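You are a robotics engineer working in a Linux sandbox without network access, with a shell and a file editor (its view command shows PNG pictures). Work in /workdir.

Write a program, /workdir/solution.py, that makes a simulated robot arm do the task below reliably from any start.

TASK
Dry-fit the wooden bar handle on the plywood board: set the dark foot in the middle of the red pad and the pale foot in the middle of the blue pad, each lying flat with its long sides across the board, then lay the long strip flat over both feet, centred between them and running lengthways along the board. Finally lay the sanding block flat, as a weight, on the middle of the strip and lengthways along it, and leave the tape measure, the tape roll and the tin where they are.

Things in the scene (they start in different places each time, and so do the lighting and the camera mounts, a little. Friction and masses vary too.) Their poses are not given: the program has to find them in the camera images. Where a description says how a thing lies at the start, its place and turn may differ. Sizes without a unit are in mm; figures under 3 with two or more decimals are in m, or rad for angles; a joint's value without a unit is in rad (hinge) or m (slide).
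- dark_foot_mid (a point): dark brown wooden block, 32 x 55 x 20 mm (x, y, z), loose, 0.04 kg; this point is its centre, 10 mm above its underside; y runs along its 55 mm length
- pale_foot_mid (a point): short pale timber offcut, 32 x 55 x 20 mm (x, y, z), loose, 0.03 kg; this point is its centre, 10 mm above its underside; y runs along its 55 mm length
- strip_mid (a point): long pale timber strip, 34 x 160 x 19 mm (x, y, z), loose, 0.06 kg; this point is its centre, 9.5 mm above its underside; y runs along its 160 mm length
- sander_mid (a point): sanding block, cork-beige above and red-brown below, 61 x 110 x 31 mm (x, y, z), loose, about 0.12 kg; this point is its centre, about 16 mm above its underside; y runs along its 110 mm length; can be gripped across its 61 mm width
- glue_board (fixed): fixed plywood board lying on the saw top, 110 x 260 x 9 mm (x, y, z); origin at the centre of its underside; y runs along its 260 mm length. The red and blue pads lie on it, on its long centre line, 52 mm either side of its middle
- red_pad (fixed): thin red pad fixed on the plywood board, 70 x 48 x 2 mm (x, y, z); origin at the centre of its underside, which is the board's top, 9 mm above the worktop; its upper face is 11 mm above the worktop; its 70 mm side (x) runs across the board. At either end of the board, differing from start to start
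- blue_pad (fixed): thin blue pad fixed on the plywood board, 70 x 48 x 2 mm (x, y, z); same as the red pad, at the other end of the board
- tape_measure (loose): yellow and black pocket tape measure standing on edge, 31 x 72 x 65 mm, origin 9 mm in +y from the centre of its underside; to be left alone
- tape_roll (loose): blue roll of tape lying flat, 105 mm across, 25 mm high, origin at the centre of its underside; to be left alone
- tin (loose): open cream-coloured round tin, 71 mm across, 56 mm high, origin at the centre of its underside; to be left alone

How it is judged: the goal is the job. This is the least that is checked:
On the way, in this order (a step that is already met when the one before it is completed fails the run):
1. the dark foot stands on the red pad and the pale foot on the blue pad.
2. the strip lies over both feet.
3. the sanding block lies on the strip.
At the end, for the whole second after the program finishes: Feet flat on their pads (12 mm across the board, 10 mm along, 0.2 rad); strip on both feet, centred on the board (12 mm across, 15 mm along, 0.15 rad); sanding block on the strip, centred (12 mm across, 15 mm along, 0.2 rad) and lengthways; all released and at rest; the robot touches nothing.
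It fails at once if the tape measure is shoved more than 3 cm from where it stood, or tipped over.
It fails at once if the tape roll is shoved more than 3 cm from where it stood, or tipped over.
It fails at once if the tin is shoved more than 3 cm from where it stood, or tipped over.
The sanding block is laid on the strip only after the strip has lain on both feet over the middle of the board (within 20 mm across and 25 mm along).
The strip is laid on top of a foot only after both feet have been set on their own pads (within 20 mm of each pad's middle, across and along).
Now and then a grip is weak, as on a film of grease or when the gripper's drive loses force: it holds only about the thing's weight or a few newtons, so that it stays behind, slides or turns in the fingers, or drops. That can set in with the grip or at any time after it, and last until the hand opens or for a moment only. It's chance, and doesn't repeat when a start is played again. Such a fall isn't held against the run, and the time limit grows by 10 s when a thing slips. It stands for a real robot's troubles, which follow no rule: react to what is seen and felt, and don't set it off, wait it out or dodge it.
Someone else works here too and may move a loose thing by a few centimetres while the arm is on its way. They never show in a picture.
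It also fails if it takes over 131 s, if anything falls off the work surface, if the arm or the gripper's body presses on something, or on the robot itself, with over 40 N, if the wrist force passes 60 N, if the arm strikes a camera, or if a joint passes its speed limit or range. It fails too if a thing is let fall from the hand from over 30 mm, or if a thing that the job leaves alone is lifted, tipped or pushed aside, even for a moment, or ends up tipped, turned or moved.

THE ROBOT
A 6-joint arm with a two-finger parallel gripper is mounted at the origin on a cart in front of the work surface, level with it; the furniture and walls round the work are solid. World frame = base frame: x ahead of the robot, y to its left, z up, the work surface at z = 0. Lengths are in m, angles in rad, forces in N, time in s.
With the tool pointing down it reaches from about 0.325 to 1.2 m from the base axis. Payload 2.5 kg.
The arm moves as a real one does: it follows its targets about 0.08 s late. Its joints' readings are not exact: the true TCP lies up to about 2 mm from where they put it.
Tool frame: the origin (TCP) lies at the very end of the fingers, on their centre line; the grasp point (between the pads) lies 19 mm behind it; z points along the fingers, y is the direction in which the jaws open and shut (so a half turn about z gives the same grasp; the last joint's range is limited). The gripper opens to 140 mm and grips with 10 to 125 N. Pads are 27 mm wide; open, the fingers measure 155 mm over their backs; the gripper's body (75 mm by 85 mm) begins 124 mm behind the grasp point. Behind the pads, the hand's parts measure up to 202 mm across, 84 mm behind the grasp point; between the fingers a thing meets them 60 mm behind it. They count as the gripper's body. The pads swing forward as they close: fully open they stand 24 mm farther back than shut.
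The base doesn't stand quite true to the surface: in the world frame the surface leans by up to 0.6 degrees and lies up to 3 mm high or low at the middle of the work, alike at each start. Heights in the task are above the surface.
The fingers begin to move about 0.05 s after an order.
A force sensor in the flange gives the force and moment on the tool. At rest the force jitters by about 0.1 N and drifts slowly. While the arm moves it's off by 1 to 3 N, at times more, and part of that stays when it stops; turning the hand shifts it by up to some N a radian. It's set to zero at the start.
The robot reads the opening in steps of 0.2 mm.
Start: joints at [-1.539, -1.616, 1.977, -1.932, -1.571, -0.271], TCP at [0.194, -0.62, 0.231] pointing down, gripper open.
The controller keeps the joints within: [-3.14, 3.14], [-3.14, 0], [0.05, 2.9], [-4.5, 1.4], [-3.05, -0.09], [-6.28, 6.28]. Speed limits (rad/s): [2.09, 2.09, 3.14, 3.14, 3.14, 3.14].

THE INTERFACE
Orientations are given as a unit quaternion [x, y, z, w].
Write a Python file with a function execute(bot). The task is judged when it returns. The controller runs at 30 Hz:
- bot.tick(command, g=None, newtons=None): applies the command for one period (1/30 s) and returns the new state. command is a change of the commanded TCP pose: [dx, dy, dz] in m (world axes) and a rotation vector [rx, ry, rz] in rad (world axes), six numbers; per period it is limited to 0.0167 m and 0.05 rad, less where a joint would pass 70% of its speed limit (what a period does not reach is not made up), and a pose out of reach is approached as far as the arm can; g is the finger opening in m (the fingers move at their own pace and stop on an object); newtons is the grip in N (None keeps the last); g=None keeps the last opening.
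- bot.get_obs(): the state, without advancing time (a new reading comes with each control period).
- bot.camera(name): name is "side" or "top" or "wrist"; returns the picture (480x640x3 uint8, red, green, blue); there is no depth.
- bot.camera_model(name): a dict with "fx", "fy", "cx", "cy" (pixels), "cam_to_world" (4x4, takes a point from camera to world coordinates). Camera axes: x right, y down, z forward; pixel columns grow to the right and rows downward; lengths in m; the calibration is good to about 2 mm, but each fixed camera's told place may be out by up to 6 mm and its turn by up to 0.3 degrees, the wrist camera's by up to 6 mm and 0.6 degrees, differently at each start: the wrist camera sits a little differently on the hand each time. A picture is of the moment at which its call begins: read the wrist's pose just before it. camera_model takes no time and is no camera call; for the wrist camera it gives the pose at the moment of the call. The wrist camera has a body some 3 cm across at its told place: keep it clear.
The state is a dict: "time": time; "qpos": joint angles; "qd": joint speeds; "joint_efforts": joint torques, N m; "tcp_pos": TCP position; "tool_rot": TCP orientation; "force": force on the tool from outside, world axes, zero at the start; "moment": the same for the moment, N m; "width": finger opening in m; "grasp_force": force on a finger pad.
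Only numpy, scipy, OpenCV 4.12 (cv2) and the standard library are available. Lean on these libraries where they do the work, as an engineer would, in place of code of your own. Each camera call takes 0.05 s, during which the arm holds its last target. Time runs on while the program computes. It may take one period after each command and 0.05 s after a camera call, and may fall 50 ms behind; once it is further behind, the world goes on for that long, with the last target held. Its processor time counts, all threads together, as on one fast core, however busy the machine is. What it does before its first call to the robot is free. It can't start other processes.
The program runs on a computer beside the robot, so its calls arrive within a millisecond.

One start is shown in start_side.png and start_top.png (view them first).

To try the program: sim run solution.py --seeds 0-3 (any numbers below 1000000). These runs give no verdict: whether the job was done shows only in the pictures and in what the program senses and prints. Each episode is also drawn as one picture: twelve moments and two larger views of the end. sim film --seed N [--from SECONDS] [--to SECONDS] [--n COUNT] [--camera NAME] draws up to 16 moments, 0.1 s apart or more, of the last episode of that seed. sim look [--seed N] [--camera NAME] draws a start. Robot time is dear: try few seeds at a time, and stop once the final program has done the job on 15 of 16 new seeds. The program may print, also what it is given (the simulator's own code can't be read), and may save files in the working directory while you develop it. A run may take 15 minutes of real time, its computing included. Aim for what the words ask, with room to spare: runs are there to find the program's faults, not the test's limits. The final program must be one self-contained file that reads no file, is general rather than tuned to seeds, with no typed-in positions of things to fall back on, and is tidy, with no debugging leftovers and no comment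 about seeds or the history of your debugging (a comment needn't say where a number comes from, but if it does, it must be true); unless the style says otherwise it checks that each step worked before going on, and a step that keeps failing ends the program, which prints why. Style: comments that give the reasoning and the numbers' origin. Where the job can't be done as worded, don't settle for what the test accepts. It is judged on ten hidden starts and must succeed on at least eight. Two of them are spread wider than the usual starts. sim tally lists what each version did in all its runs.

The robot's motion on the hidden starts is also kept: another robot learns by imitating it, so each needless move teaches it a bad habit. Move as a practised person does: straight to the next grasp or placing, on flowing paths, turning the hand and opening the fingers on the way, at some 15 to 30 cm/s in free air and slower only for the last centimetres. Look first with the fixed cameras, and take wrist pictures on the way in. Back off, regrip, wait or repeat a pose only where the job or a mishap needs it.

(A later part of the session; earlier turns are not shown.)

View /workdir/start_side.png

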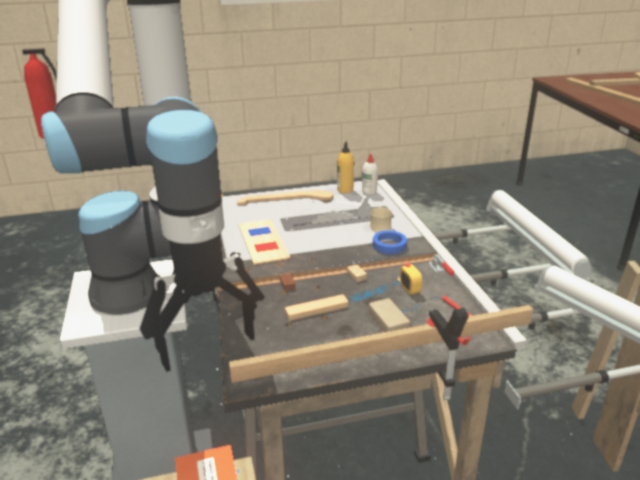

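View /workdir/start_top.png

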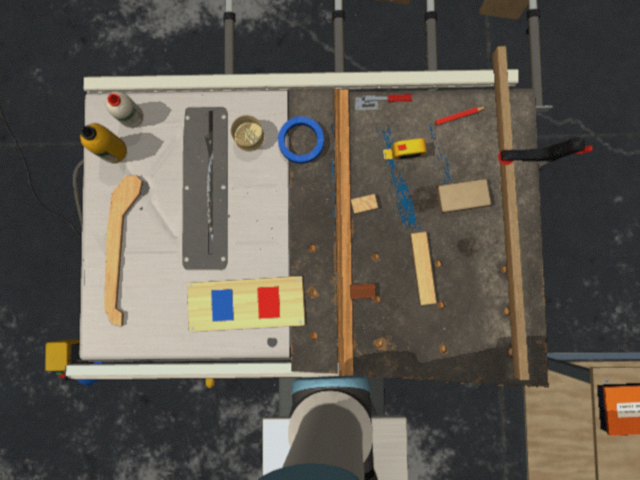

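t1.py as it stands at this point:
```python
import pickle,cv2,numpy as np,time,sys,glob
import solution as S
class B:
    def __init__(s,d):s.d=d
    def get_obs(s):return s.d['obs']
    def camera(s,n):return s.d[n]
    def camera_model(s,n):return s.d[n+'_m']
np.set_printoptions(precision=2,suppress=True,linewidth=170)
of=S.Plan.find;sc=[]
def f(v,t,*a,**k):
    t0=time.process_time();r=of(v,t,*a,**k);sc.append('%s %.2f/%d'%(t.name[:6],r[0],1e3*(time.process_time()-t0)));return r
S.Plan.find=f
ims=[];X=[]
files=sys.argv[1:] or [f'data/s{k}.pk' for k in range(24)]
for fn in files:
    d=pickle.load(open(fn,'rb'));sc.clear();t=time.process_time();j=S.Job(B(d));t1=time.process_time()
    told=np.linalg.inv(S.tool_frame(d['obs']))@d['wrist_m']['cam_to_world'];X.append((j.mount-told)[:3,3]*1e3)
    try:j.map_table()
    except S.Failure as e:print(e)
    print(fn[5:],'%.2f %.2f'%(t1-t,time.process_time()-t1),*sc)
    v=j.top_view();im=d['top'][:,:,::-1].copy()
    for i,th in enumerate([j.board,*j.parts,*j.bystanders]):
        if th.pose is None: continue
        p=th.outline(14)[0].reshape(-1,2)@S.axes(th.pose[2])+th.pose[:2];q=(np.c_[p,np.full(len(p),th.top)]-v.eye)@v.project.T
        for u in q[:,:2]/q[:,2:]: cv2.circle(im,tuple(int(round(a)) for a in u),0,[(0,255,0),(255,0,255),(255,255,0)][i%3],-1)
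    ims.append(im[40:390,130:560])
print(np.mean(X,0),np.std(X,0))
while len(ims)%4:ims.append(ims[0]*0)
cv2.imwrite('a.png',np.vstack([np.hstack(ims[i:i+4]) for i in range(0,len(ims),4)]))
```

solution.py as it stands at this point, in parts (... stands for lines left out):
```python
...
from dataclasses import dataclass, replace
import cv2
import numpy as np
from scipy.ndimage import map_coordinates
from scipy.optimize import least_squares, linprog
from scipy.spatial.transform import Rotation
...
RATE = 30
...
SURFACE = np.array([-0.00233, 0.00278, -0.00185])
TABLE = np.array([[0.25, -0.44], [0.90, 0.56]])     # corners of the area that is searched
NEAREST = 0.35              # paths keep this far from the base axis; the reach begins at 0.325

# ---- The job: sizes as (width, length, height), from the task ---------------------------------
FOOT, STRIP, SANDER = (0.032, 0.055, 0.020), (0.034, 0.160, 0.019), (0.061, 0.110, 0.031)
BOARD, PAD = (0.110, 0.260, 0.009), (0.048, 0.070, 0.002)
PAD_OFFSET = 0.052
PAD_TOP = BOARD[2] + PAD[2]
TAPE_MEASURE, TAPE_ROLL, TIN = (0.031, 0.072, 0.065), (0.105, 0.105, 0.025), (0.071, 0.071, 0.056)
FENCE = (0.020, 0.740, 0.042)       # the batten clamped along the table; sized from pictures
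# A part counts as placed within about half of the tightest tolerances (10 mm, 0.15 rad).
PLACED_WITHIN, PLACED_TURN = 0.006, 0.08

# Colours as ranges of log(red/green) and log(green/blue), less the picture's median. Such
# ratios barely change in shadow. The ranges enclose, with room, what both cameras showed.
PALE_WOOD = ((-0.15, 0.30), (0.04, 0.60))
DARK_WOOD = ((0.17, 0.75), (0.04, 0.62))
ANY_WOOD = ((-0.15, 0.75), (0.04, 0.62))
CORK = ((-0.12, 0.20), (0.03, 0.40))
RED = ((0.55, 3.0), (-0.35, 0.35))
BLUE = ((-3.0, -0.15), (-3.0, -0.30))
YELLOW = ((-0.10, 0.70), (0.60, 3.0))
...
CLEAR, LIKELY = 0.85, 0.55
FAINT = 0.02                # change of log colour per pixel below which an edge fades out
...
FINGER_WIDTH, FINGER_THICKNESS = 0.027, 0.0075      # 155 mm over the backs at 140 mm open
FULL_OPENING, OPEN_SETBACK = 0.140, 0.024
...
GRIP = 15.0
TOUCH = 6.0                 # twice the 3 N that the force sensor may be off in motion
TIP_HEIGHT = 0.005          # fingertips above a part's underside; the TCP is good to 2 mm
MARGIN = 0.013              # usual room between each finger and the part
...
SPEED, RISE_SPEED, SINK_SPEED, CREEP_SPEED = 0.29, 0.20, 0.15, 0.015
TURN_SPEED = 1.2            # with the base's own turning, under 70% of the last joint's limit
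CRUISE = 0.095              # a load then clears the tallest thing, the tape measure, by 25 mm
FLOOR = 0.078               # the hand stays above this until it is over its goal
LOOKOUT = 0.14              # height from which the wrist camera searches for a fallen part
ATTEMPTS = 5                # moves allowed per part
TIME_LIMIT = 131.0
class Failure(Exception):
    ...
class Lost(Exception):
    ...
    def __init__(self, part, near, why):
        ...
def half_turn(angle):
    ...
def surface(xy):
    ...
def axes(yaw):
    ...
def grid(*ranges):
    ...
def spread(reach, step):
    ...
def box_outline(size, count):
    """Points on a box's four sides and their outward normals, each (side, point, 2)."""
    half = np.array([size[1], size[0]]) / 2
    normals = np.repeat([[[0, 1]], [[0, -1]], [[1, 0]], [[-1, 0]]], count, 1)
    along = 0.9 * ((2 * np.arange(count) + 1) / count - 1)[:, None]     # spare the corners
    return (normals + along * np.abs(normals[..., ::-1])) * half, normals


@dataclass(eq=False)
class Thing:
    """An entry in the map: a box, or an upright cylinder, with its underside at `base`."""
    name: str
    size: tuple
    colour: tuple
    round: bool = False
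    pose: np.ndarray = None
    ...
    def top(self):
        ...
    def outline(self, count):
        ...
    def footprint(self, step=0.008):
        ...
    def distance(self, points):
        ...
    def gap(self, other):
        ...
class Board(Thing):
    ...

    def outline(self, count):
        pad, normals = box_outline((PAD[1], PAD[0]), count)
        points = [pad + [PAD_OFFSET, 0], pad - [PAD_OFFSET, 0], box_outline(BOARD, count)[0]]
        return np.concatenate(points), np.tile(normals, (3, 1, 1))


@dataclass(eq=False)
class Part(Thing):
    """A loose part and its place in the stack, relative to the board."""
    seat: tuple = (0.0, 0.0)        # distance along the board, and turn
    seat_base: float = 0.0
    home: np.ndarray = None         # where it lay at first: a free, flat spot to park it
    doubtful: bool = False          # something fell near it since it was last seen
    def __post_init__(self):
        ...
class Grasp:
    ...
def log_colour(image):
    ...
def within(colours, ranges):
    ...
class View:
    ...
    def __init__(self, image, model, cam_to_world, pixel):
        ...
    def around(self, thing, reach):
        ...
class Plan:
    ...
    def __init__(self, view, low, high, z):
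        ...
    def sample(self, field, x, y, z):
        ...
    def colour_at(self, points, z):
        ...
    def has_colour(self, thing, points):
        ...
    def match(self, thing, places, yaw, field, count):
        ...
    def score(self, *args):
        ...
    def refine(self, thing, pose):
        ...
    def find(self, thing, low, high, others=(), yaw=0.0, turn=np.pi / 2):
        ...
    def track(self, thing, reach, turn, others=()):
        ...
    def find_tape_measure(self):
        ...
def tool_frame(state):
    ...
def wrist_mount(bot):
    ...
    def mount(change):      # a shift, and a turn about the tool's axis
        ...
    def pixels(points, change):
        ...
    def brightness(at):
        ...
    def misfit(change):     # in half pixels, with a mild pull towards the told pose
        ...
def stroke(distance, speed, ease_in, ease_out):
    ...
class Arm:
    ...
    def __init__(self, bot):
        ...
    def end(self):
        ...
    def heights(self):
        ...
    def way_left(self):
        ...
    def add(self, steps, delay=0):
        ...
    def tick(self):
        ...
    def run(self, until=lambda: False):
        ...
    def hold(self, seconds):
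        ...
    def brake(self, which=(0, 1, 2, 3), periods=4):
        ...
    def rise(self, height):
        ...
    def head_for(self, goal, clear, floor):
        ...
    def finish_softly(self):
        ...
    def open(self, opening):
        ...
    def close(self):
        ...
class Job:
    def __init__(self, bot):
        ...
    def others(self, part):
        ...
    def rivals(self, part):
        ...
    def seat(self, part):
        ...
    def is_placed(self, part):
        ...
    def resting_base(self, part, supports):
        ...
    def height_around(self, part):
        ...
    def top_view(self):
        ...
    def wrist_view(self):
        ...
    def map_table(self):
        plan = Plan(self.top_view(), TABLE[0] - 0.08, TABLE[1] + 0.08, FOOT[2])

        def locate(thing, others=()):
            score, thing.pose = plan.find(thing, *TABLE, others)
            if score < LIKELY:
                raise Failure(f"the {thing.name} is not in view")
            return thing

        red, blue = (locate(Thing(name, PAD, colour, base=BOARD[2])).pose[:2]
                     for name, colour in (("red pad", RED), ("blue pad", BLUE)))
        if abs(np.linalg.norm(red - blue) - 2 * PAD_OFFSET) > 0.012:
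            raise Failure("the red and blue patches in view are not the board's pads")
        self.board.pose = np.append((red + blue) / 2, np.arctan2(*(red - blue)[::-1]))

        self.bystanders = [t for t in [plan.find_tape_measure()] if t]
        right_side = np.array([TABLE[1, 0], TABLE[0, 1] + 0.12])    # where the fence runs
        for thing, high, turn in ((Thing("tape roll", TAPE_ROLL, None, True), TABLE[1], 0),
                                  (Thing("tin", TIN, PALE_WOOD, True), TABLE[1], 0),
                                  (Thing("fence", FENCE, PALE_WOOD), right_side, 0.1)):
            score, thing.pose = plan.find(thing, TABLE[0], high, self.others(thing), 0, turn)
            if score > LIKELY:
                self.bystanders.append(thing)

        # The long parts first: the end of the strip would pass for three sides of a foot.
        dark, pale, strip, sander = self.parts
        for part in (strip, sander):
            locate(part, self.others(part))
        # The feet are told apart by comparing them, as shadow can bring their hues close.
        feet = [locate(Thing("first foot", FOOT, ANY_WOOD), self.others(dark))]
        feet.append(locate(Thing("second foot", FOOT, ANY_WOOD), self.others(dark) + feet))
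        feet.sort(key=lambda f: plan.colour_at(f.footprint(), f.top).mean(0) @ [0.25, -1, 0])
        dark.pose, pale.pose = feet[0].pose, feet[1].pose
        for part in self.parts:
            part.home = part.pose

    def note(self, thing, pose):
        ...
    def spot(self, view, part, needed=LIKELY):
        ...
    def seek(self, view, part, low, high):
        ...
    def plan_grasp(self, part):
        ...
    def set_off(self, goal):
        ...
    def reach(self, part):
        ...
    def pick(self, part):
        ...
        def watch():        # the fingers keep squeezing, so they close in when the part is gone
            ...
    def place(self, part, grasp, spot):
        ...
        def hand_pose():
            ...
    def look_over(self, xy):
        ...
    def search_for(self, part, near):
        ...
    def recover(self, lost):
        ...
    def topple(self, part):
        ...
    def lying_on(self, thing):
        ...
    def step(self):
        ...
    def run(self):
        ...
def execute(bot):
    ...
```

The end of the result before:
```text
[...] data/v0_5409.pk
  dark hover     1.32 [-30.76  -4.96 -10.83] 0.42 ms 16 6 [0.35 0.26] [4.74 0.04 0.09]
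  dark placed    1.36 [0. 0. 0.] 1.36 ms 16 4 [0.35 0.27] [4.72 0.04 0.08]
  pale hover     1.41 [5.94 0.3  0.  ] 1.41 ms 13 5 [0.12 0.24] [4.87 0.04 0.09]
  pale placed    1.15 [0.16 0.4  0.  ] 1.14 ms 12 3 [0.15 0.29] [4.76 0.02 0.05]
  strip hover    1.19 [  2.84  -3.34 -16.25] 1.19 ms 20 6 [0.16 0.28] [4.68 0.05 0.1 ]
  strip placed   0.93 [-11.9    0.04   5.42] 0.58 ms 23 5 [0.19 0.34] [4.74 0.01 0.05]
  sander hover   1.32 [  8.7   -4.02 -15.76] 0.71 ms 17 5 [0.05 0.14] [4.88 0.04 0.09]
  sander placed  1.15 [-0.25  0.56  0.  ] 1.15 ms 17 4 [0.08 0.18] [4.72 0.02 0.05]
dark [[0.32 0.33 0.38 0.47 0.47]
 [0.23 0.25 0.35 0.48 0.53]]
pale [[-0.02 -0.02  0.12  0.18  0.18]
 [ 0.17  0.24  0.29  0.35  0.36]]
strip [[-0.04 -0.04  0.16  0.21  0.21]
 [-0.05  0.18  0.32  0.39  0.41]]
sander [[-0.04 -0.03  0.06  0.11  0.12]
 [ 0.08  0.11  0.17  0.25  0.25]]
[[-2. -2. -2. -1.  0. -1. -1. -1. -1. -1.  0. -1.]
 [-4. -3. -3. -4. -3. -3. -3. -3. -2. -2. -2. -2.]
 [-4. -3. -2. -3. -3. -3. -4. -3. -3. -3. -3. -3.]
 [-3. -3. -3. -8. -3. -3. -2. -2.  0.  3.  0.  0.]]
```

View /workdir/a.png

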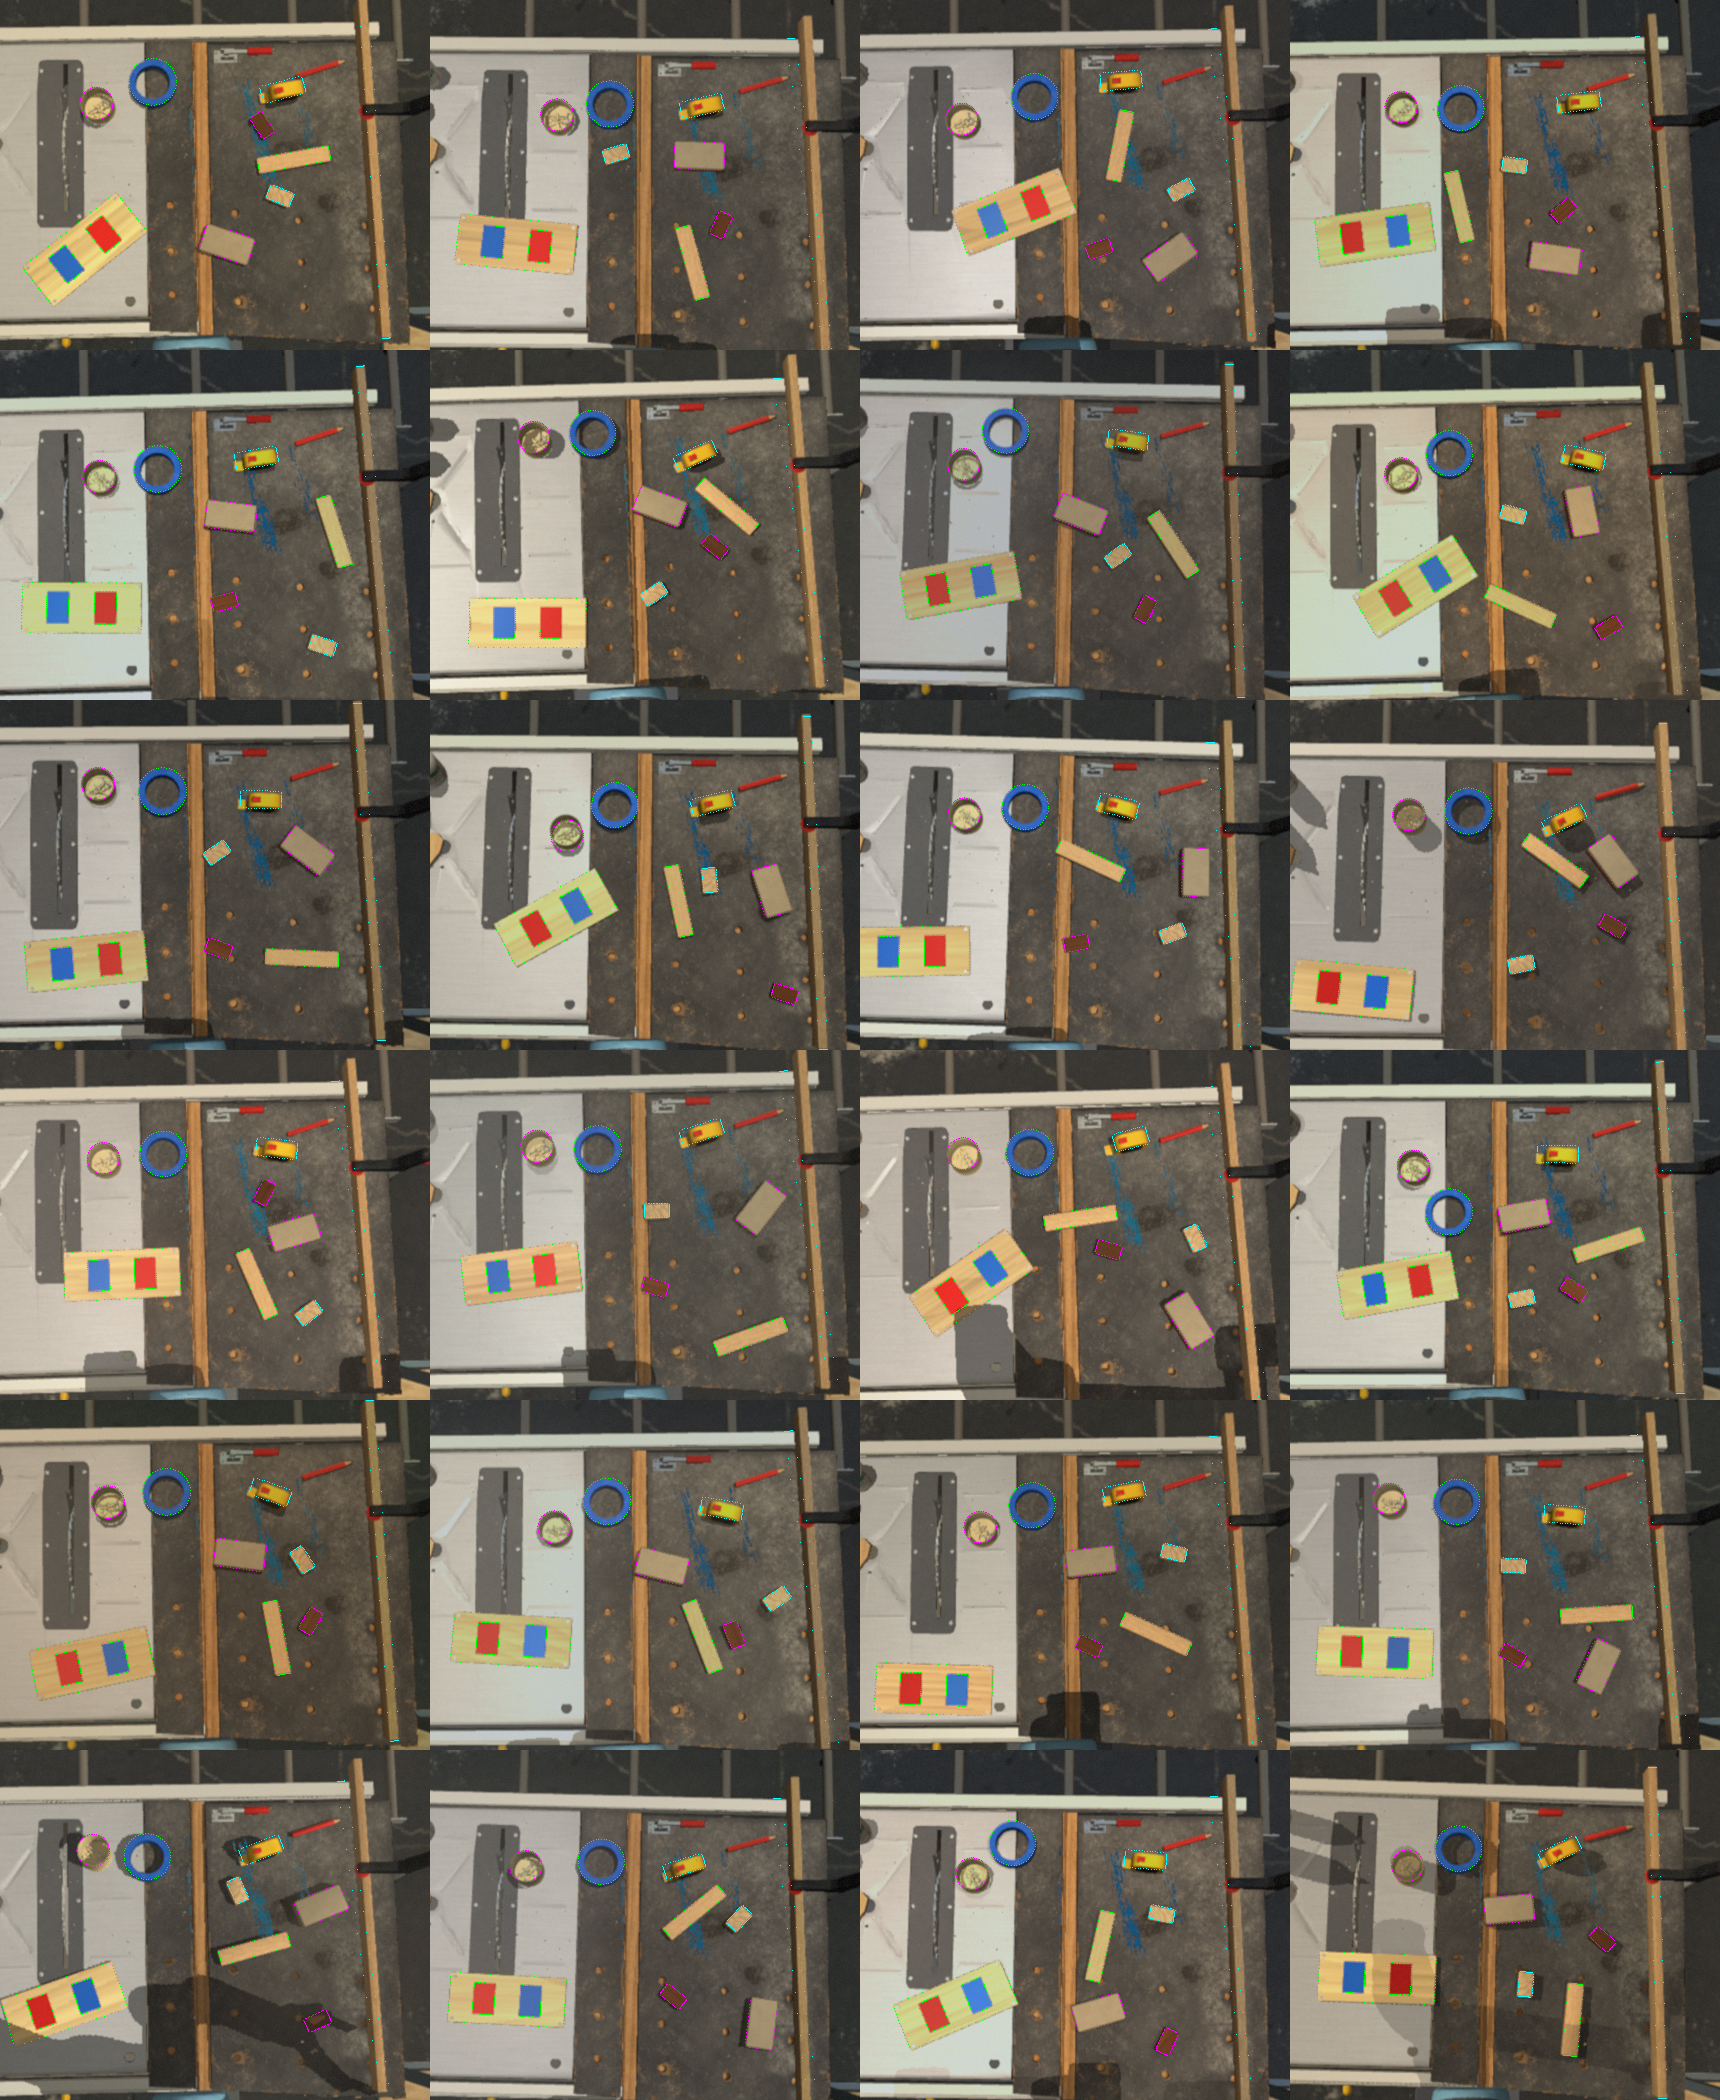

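```bash
cd /workdir; cat > ed.py <<'E'
s=open('solution.py').read()
def between(a,b,new):
    global s
    i=s.index(a);j=s.index(b,i);s=s[:i]+new+s[j:]
def rep(a,b):
    global s
    assert s.count(a)==1,(a,s.count(a));s=s.replace(a,b)
def save(): open('solution.py','w').write(s)
E
python3 - <<'E'
exec(open('ed.py').read())
rep('''@dataclass(eq=False)
class Part''','''class Fence(Thing):
    """A stretch of the batten clamped along the table; only its long sides matter."""

    def outline(self, count):
        return tuple(a[:2] for a in box_outline(self.size, count))


@dataclass(eq=False)
class Part''')
rep("FENCE = (0.020, 0.740, 0.042)       # the batten clamped along the table; sized from pictures","FENCE = (0.020, 0.600, 0.042)       # not in the task: width and height judged from pictures")
between("        right_side = np.array","            if score > LIKELY:\n                self.byst","""        # The fence is sought where it crosses the middle of the table, in its right-hand 15 cm.
        right = np.array([TABLE[:, 0].mean(), TABLE[0, 1]]) + [[0, 0], [0, 0.15]]
        for thing, corners in ((Thing("tape roll", TAPE_ROLL, None, round=True), TABLE),
                               (Thing("tin", TIN, PALE_WOOD, round=True), TABLE),
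                               (Fence("fence", FENCE, PALE_WOOD), right)):
            score, thing.pose = plan.find(thing, *corners, self.others(thing), turn=0.1)
""")
save()
E
OMP_NUM_THREADS=1 python3 - <<'E'
import pickle,numpy as np,solution as S
exec(open('t1.py').read().split('np.set_print')[0])
print(np.round([S.Job.map_table(j:=S.Job(B(pickle.load(open(f'data/s{k}.pk','rb'))))) or np.r_[j.bystanders[-1].pose,len(j.bystanders)] for k in range(24)],3).T)
E
cat > rec_body.py <<'E'

# ---------------- development recorder ----------------
import pickle as _pk, os as _os, time as _time, traceback as _tb
class _Rec:
    def __init__(s,b): s.b=b;s.T=[];s.I=[];s.hook=None;s.job=None
    def get_obs(s): return s.b.get_obs()
    def camera_model(s,n): return s.b.camera_model(n)
    def camera(s,n):
        o=s.b.get_obs();m=s.b.camera_model(n);im=s.b.camera(n);s.I.append((n,o,m,im));return im
    def tick(s,c,g=None,n=None):
        if s.hook: c,g,n=s.hook(s,c,g,n)
        o=s.b.tick(c,g,n);s.T.append([o['time'],*o['tcp_pos'],*o['force'],o['width'],o['grasp_force'],*c[:3],c[5],o['qpos'][5]]);return o
_LOG=[]
def execute(bot):
    r=_Rec(bot);r.hook=globals().get('_hook');ot=Plan.track;op=Job.plan_grasp;ofs=Arm.finish_softly
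    def tr(s,th,reach,turn,others=()):
        sc,p=ot(s,th,reach,turn,others)
        _LOG.append('%5.1f %-13s r%2d s%.2f %s'%(bot.get_obs()['time'],th.name,reach*1e3,sc,None if p is None else np.round((p-th.pose)*1e3,1)));return sc,p
    Plan.track=tr
    def pg(s,part):
        g=op(s,part)
        if g.shift or g.turn or g.opening<g.width+.025 or g.pose[2]>part.base+.0051:_LOG.append('      grasp %s shift %.3f turn %.1f margin %.3f z %.3f'%(part.name,g.shift,g.turn,(g.opening-g.width)/2,g.pose[2]))
        return g
    Job.plan_grasp=pg
    j=Job(r);r.job=j
    try: j.run();print('Done')
    except Failure as f: print('Stopped',f)
    except Exception: print(_tb.format_exc())
    print('final', *['%s%s'%(p.name[:2],np.round(np.r_[axes(j.board.pose[2])@(p.pose-j.seat(p).pose)[:2],half_turn(p.pose[2]-j.seat(p).pose[2])]*1e3,1)) for p in j.parts])
    T=np.array(r.T);w=T[(T[:,8]<8)&(T[:,8]>0.01)&(np.roll(T[:,8],1)>=8)&(np.roll(T[:,8],-2)>0.01),0]
    key='%04d'%(j.parts[2].home[0]*1e4);print('key',key,'weak?',np.round(w,1))
    if globals().get('_V'): print('\n'.join(_LOG))
    _pk.dump((T,r.I,_LOG,j.mount),open('/workdir/data/r_%s.pk'%key,'wb'))
E
cat solution.py rec_body.py > dev.py; echo '_V=1' >> dev.py; sim run dev.py --seeds 6-9
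```

```text
[[ 0.58   0.572  0.57   0.58   0.578  0.574  0.57   0.57   0.572  0.575
   0.57   0.578  0.57   0.574  0.57   0.58   0.58   0.57   0.573  0.574
   0.57   0.572  0.58   0.57 ]
 [-0.392 -0.401 -0.406 -0.399 -0.397 -0.4   -0.404 -0.403 -0.401 -0.399
  -0.396 -0.401 -0.397 -0.399 -0.395 -0.406 -0.397 -0.397 -0.393 -0.392
  -0.409 -0.397 -0.403 -0.404]
 [ 0.027  0.023  0.027  0.023  0.023  0.024  0.027  0.022  0.024  0.023
   0.021  0.029  0.022  0.023  0.031  0.027  0.024  0.027  0.027  0.027
   0.029  0.023  0.021  0.021]
 [ 4.     4.     4.     4.     4.     4.     4.     4.     4.     4.
   4.     4.     4.     4.     4.     4.     4.     4.     4.     4.
   4.     4.     4.     4.   ]]
seed 6: ran (25.43 s, 0.4 s of it while the program computed)
  peaks (forces smoothed over 0.04 s; joint_speed as a share of its limit): {'wrist_N': 23.55, 'joint_speed': 0.34}
  printed:
    Done
    final da[ 0.  -1.3  0. ] pa[-0.3 -1.3  0. ] st[-0.1 -0.4 10.8] sa[ 0.9 -0.2 15.8]
    key 5657 weak? []
      2.4 dark foot     r 3 s1.15 [ -3.4   5.6 -19.2]
      2.7 dark foot     r 3 s1.41 [ 0.  -0.9  0. ]
      5.5 board         r16 s1.06 [  1.3  -4.5 -10. ]
      6.9 dark foot     r 3 s1.27 [0.9 0.4 0. ]
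      8.6 pale foot     r 3 s1.41 [-3.   3.4  0. ]
      8.9 pale foot     r 3 s1.35 [ 0.9 -0.4  0. ]
     11.2 board         r16 s0.75 [-0.4  0.2  0. ]
     12.6 pale foot     r 3 s1.21 [1.3 0.  0. ]
     14.3 strip         r 3 s1.24 [-0.9 -3.   0. ]
     14.7 strip         r 3 s1.29 [ 0.4  0.9 -5.4]
     18.7 strip         r 3 s0.66 [ 0.4  0.  10.8]
     18.7 strip         r56 s0.58 [  4.4 -19.5  10.8]
     20.0 sanding block r 3 s1.13 [  3.9  -1.7 -23.6]
     20.3 sanding block r 3 s1.14 [ 0.4 -0.4 -1.5]
     23.8 sanding block r 3 s1.22 [ 0.   0.9 15.8]
seed 7: ran (27.21 s, 0.24 s of it while the program computed)
  peaks (forces smoothed over 0.04 s; joint_speed as a share of its limit): {'wrist_N': 31.79, 'joint_speed': 0.57}
  printed:
    dark foot: no touch felt when setting it down
    Done
    final da[-0.8  0.9  6.7] pa[0. 0. 0.] st[ 1.7 -0.1  5.4] sa[ 1.   1.2 15.8]
    key 4125 weak? [ 5.2 22.9]
      2.6 dark foot     r 3 s1.29 [ -3.    1.3 -19.2]
      3.0 dark foot     r 3 s1.24 [ 0.  -0.9  0. ]
      5.1 board         r16 s0.77 [ 2.8 -1.7  6.7]
      6.7 dark foot     r 3 s1.31 [0. 0. 0.]
      8.1 pale foot     r 3 s1.28 [ -3.   -1.7 -10.8]
      8.5 pale foot     r 3 s1.27 [-0.4  0.  10.8]
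     11.1 board         r16 s1.15 [-0.4 -0.9 -6.7]
     12.5 pale foot     r 3 s1.17 [0. 0. 0.]
     14.6 strip         r 3 s1.34 [-0.4  4.7  0. ]
     14.9 strip         r 3 s1.31 [ 0.  -0.4  0. ]
     18.9 strip         r 3 s0.92 [ 0.  -1.7  5.4]
     18.9 strip         r56 s0.92 [ 0.  -1.7  5.4]
     21.0 sanding block r 3 s1.05 [ 1.3 -2.6 -9.4]
     21.0 sanding block r56 s1.05 [ 1.3 -2.7 -7.9]
     21.3 sanding block r 3 s1.12 [ 0.  -1.3  0. ]
     25.6 sanding block r 3 s1.08 [ 1.3 -0.9 15.8]
seed 8: ran (23.75 s, 0.22 s of it while the program computed)
  peaks (forces smoothed over 0.04 s; joint_speed as a share of its limit): {'wrist_N': 21.94, 'joint_speed': 0.53}; upsets: ['dark_foot was moved 16 mm at 1.6 s']
  printed:
    Done
    final da[-1.3 -1.5 -2.5] pa[-0.8 -0.5  0. ] st[-0.4 -0.7 -5.4] sa[ 0.5 -0.8  7.9]
    key 4323 weak? []
      1.9 dark foot     r 3 s0.00 None
      1.9 dark foot     r56 s0.81 [ 7.5 18.2 80. ]
      2.3 dark foot     r 3 s1.36 [  1.3  -0.4 -95. ]
      5.1 board         r16 s0.76 [ 1.9  2.3 -6.7]
      6.5 dark foot     r 3 s1.25 [ 0.  -0.4 10.8]
      7.9 pale foot     r 3 s1.30 [-3.   0.4  8.3]
      8.2 pale foot     r 3 s1.30 [-0.9  0.4 19.2]
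     10.2 board         r16 s0.75 [-1.3  0.3 13.3]
     11.6 pale foot     r 3 s1.27 [ 0.9 -0.4  0. ]
     12.5 strip         r 3 s1.28 [ 0.9 -0.4  5.4]
     12.9 strip         r 3 s1.35 [0.4 0.9 0. ]
     16.1 strip         r 3 s0.79 [ 0.9  0.  -5.4]
     16.1 strip         r56 s0.79 [ 0.9  0.  -5.4]
     17.8 sanding block r 3 s1.09 [  0.   -3.  -14.2]
     18.1 sanding block r 3 s1.12 [ 0.   0.9 -7.9]
     22.1 sanding block r 3 s1.19 [0.4 0.9 7.9]
seed 9: ran (25.37 s, 0.28 s of it while the program computed)
  peaks (forces smoothed over 0.04 s; joint_speed as a share of its limit): {'wrist_N': 21.49, 'joint_speed': 0.53}; upsets: ['dark_foot was moved 22 mm at 1.4 s']
  printed:
    Done
    final da[ -2.1  -2.  -10. ] pa[-0.4 -0.8 10.8] st[-1.8 -0.5  0. ] sa[-0.4  0.2 -7.9]
    key 5578 weak? []
      1.8 dark foot     r 3 s0.00 None
      1.8 dark foot     r56 s1.37 [-25.7 -11.6   0. ]
      2.2 dark foot     r 3 s1.40 [-0.4 -1.3 10.8]
      5.4 board         r16 s0.91 [ -6.   -2.3 -10. ]
      6.9 dark foot     r 3 s1.31 [0.4 0.4 0. ]
      8.5 pale foot     r 3 s0.96 [ -2.1   0.  -21.7]
      8.5 pale foot     r56 s0.97 [ -2.4   0.  -21.7]
      8.8 pale foot     r 3 s1.18 [-0.4  0.9  0. ]
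     11.1 board         r16 s0.73 [-1.9  1.5 10. ]
     12.5 pale foot     r 3 s1.37 [ 0.9  0.  10.8]
     13.6 strip         r 3 s1.10 [-0.4  0.  10.8]
     13.9 strip         r 3 s1.43 [  0.    0.4 -10.8]
     17.4 strip         r 3 s1.06 [ 1.3 -1.3  0. ]
     19.3 sanding block r 3 s1.16 [ 1.3 -2.6 -7.9]
     19.6 sanding block r 3 s1.11 [0.  0.4 7.9]
     23.8 sanding block r 3 s1.17 [ 0.  -0.4 -7.9]
seed 6 drawn, picture: /workdir/pics/film_34_6.png
seed 7 drawn, picture: /workdir/pics/film_34_7.png
seed 8 drawn, picture: /workdir/pics/film_34_8.png
seed 9 drawn, picture: /workdir/pics/film_34_9.png
4 run
```

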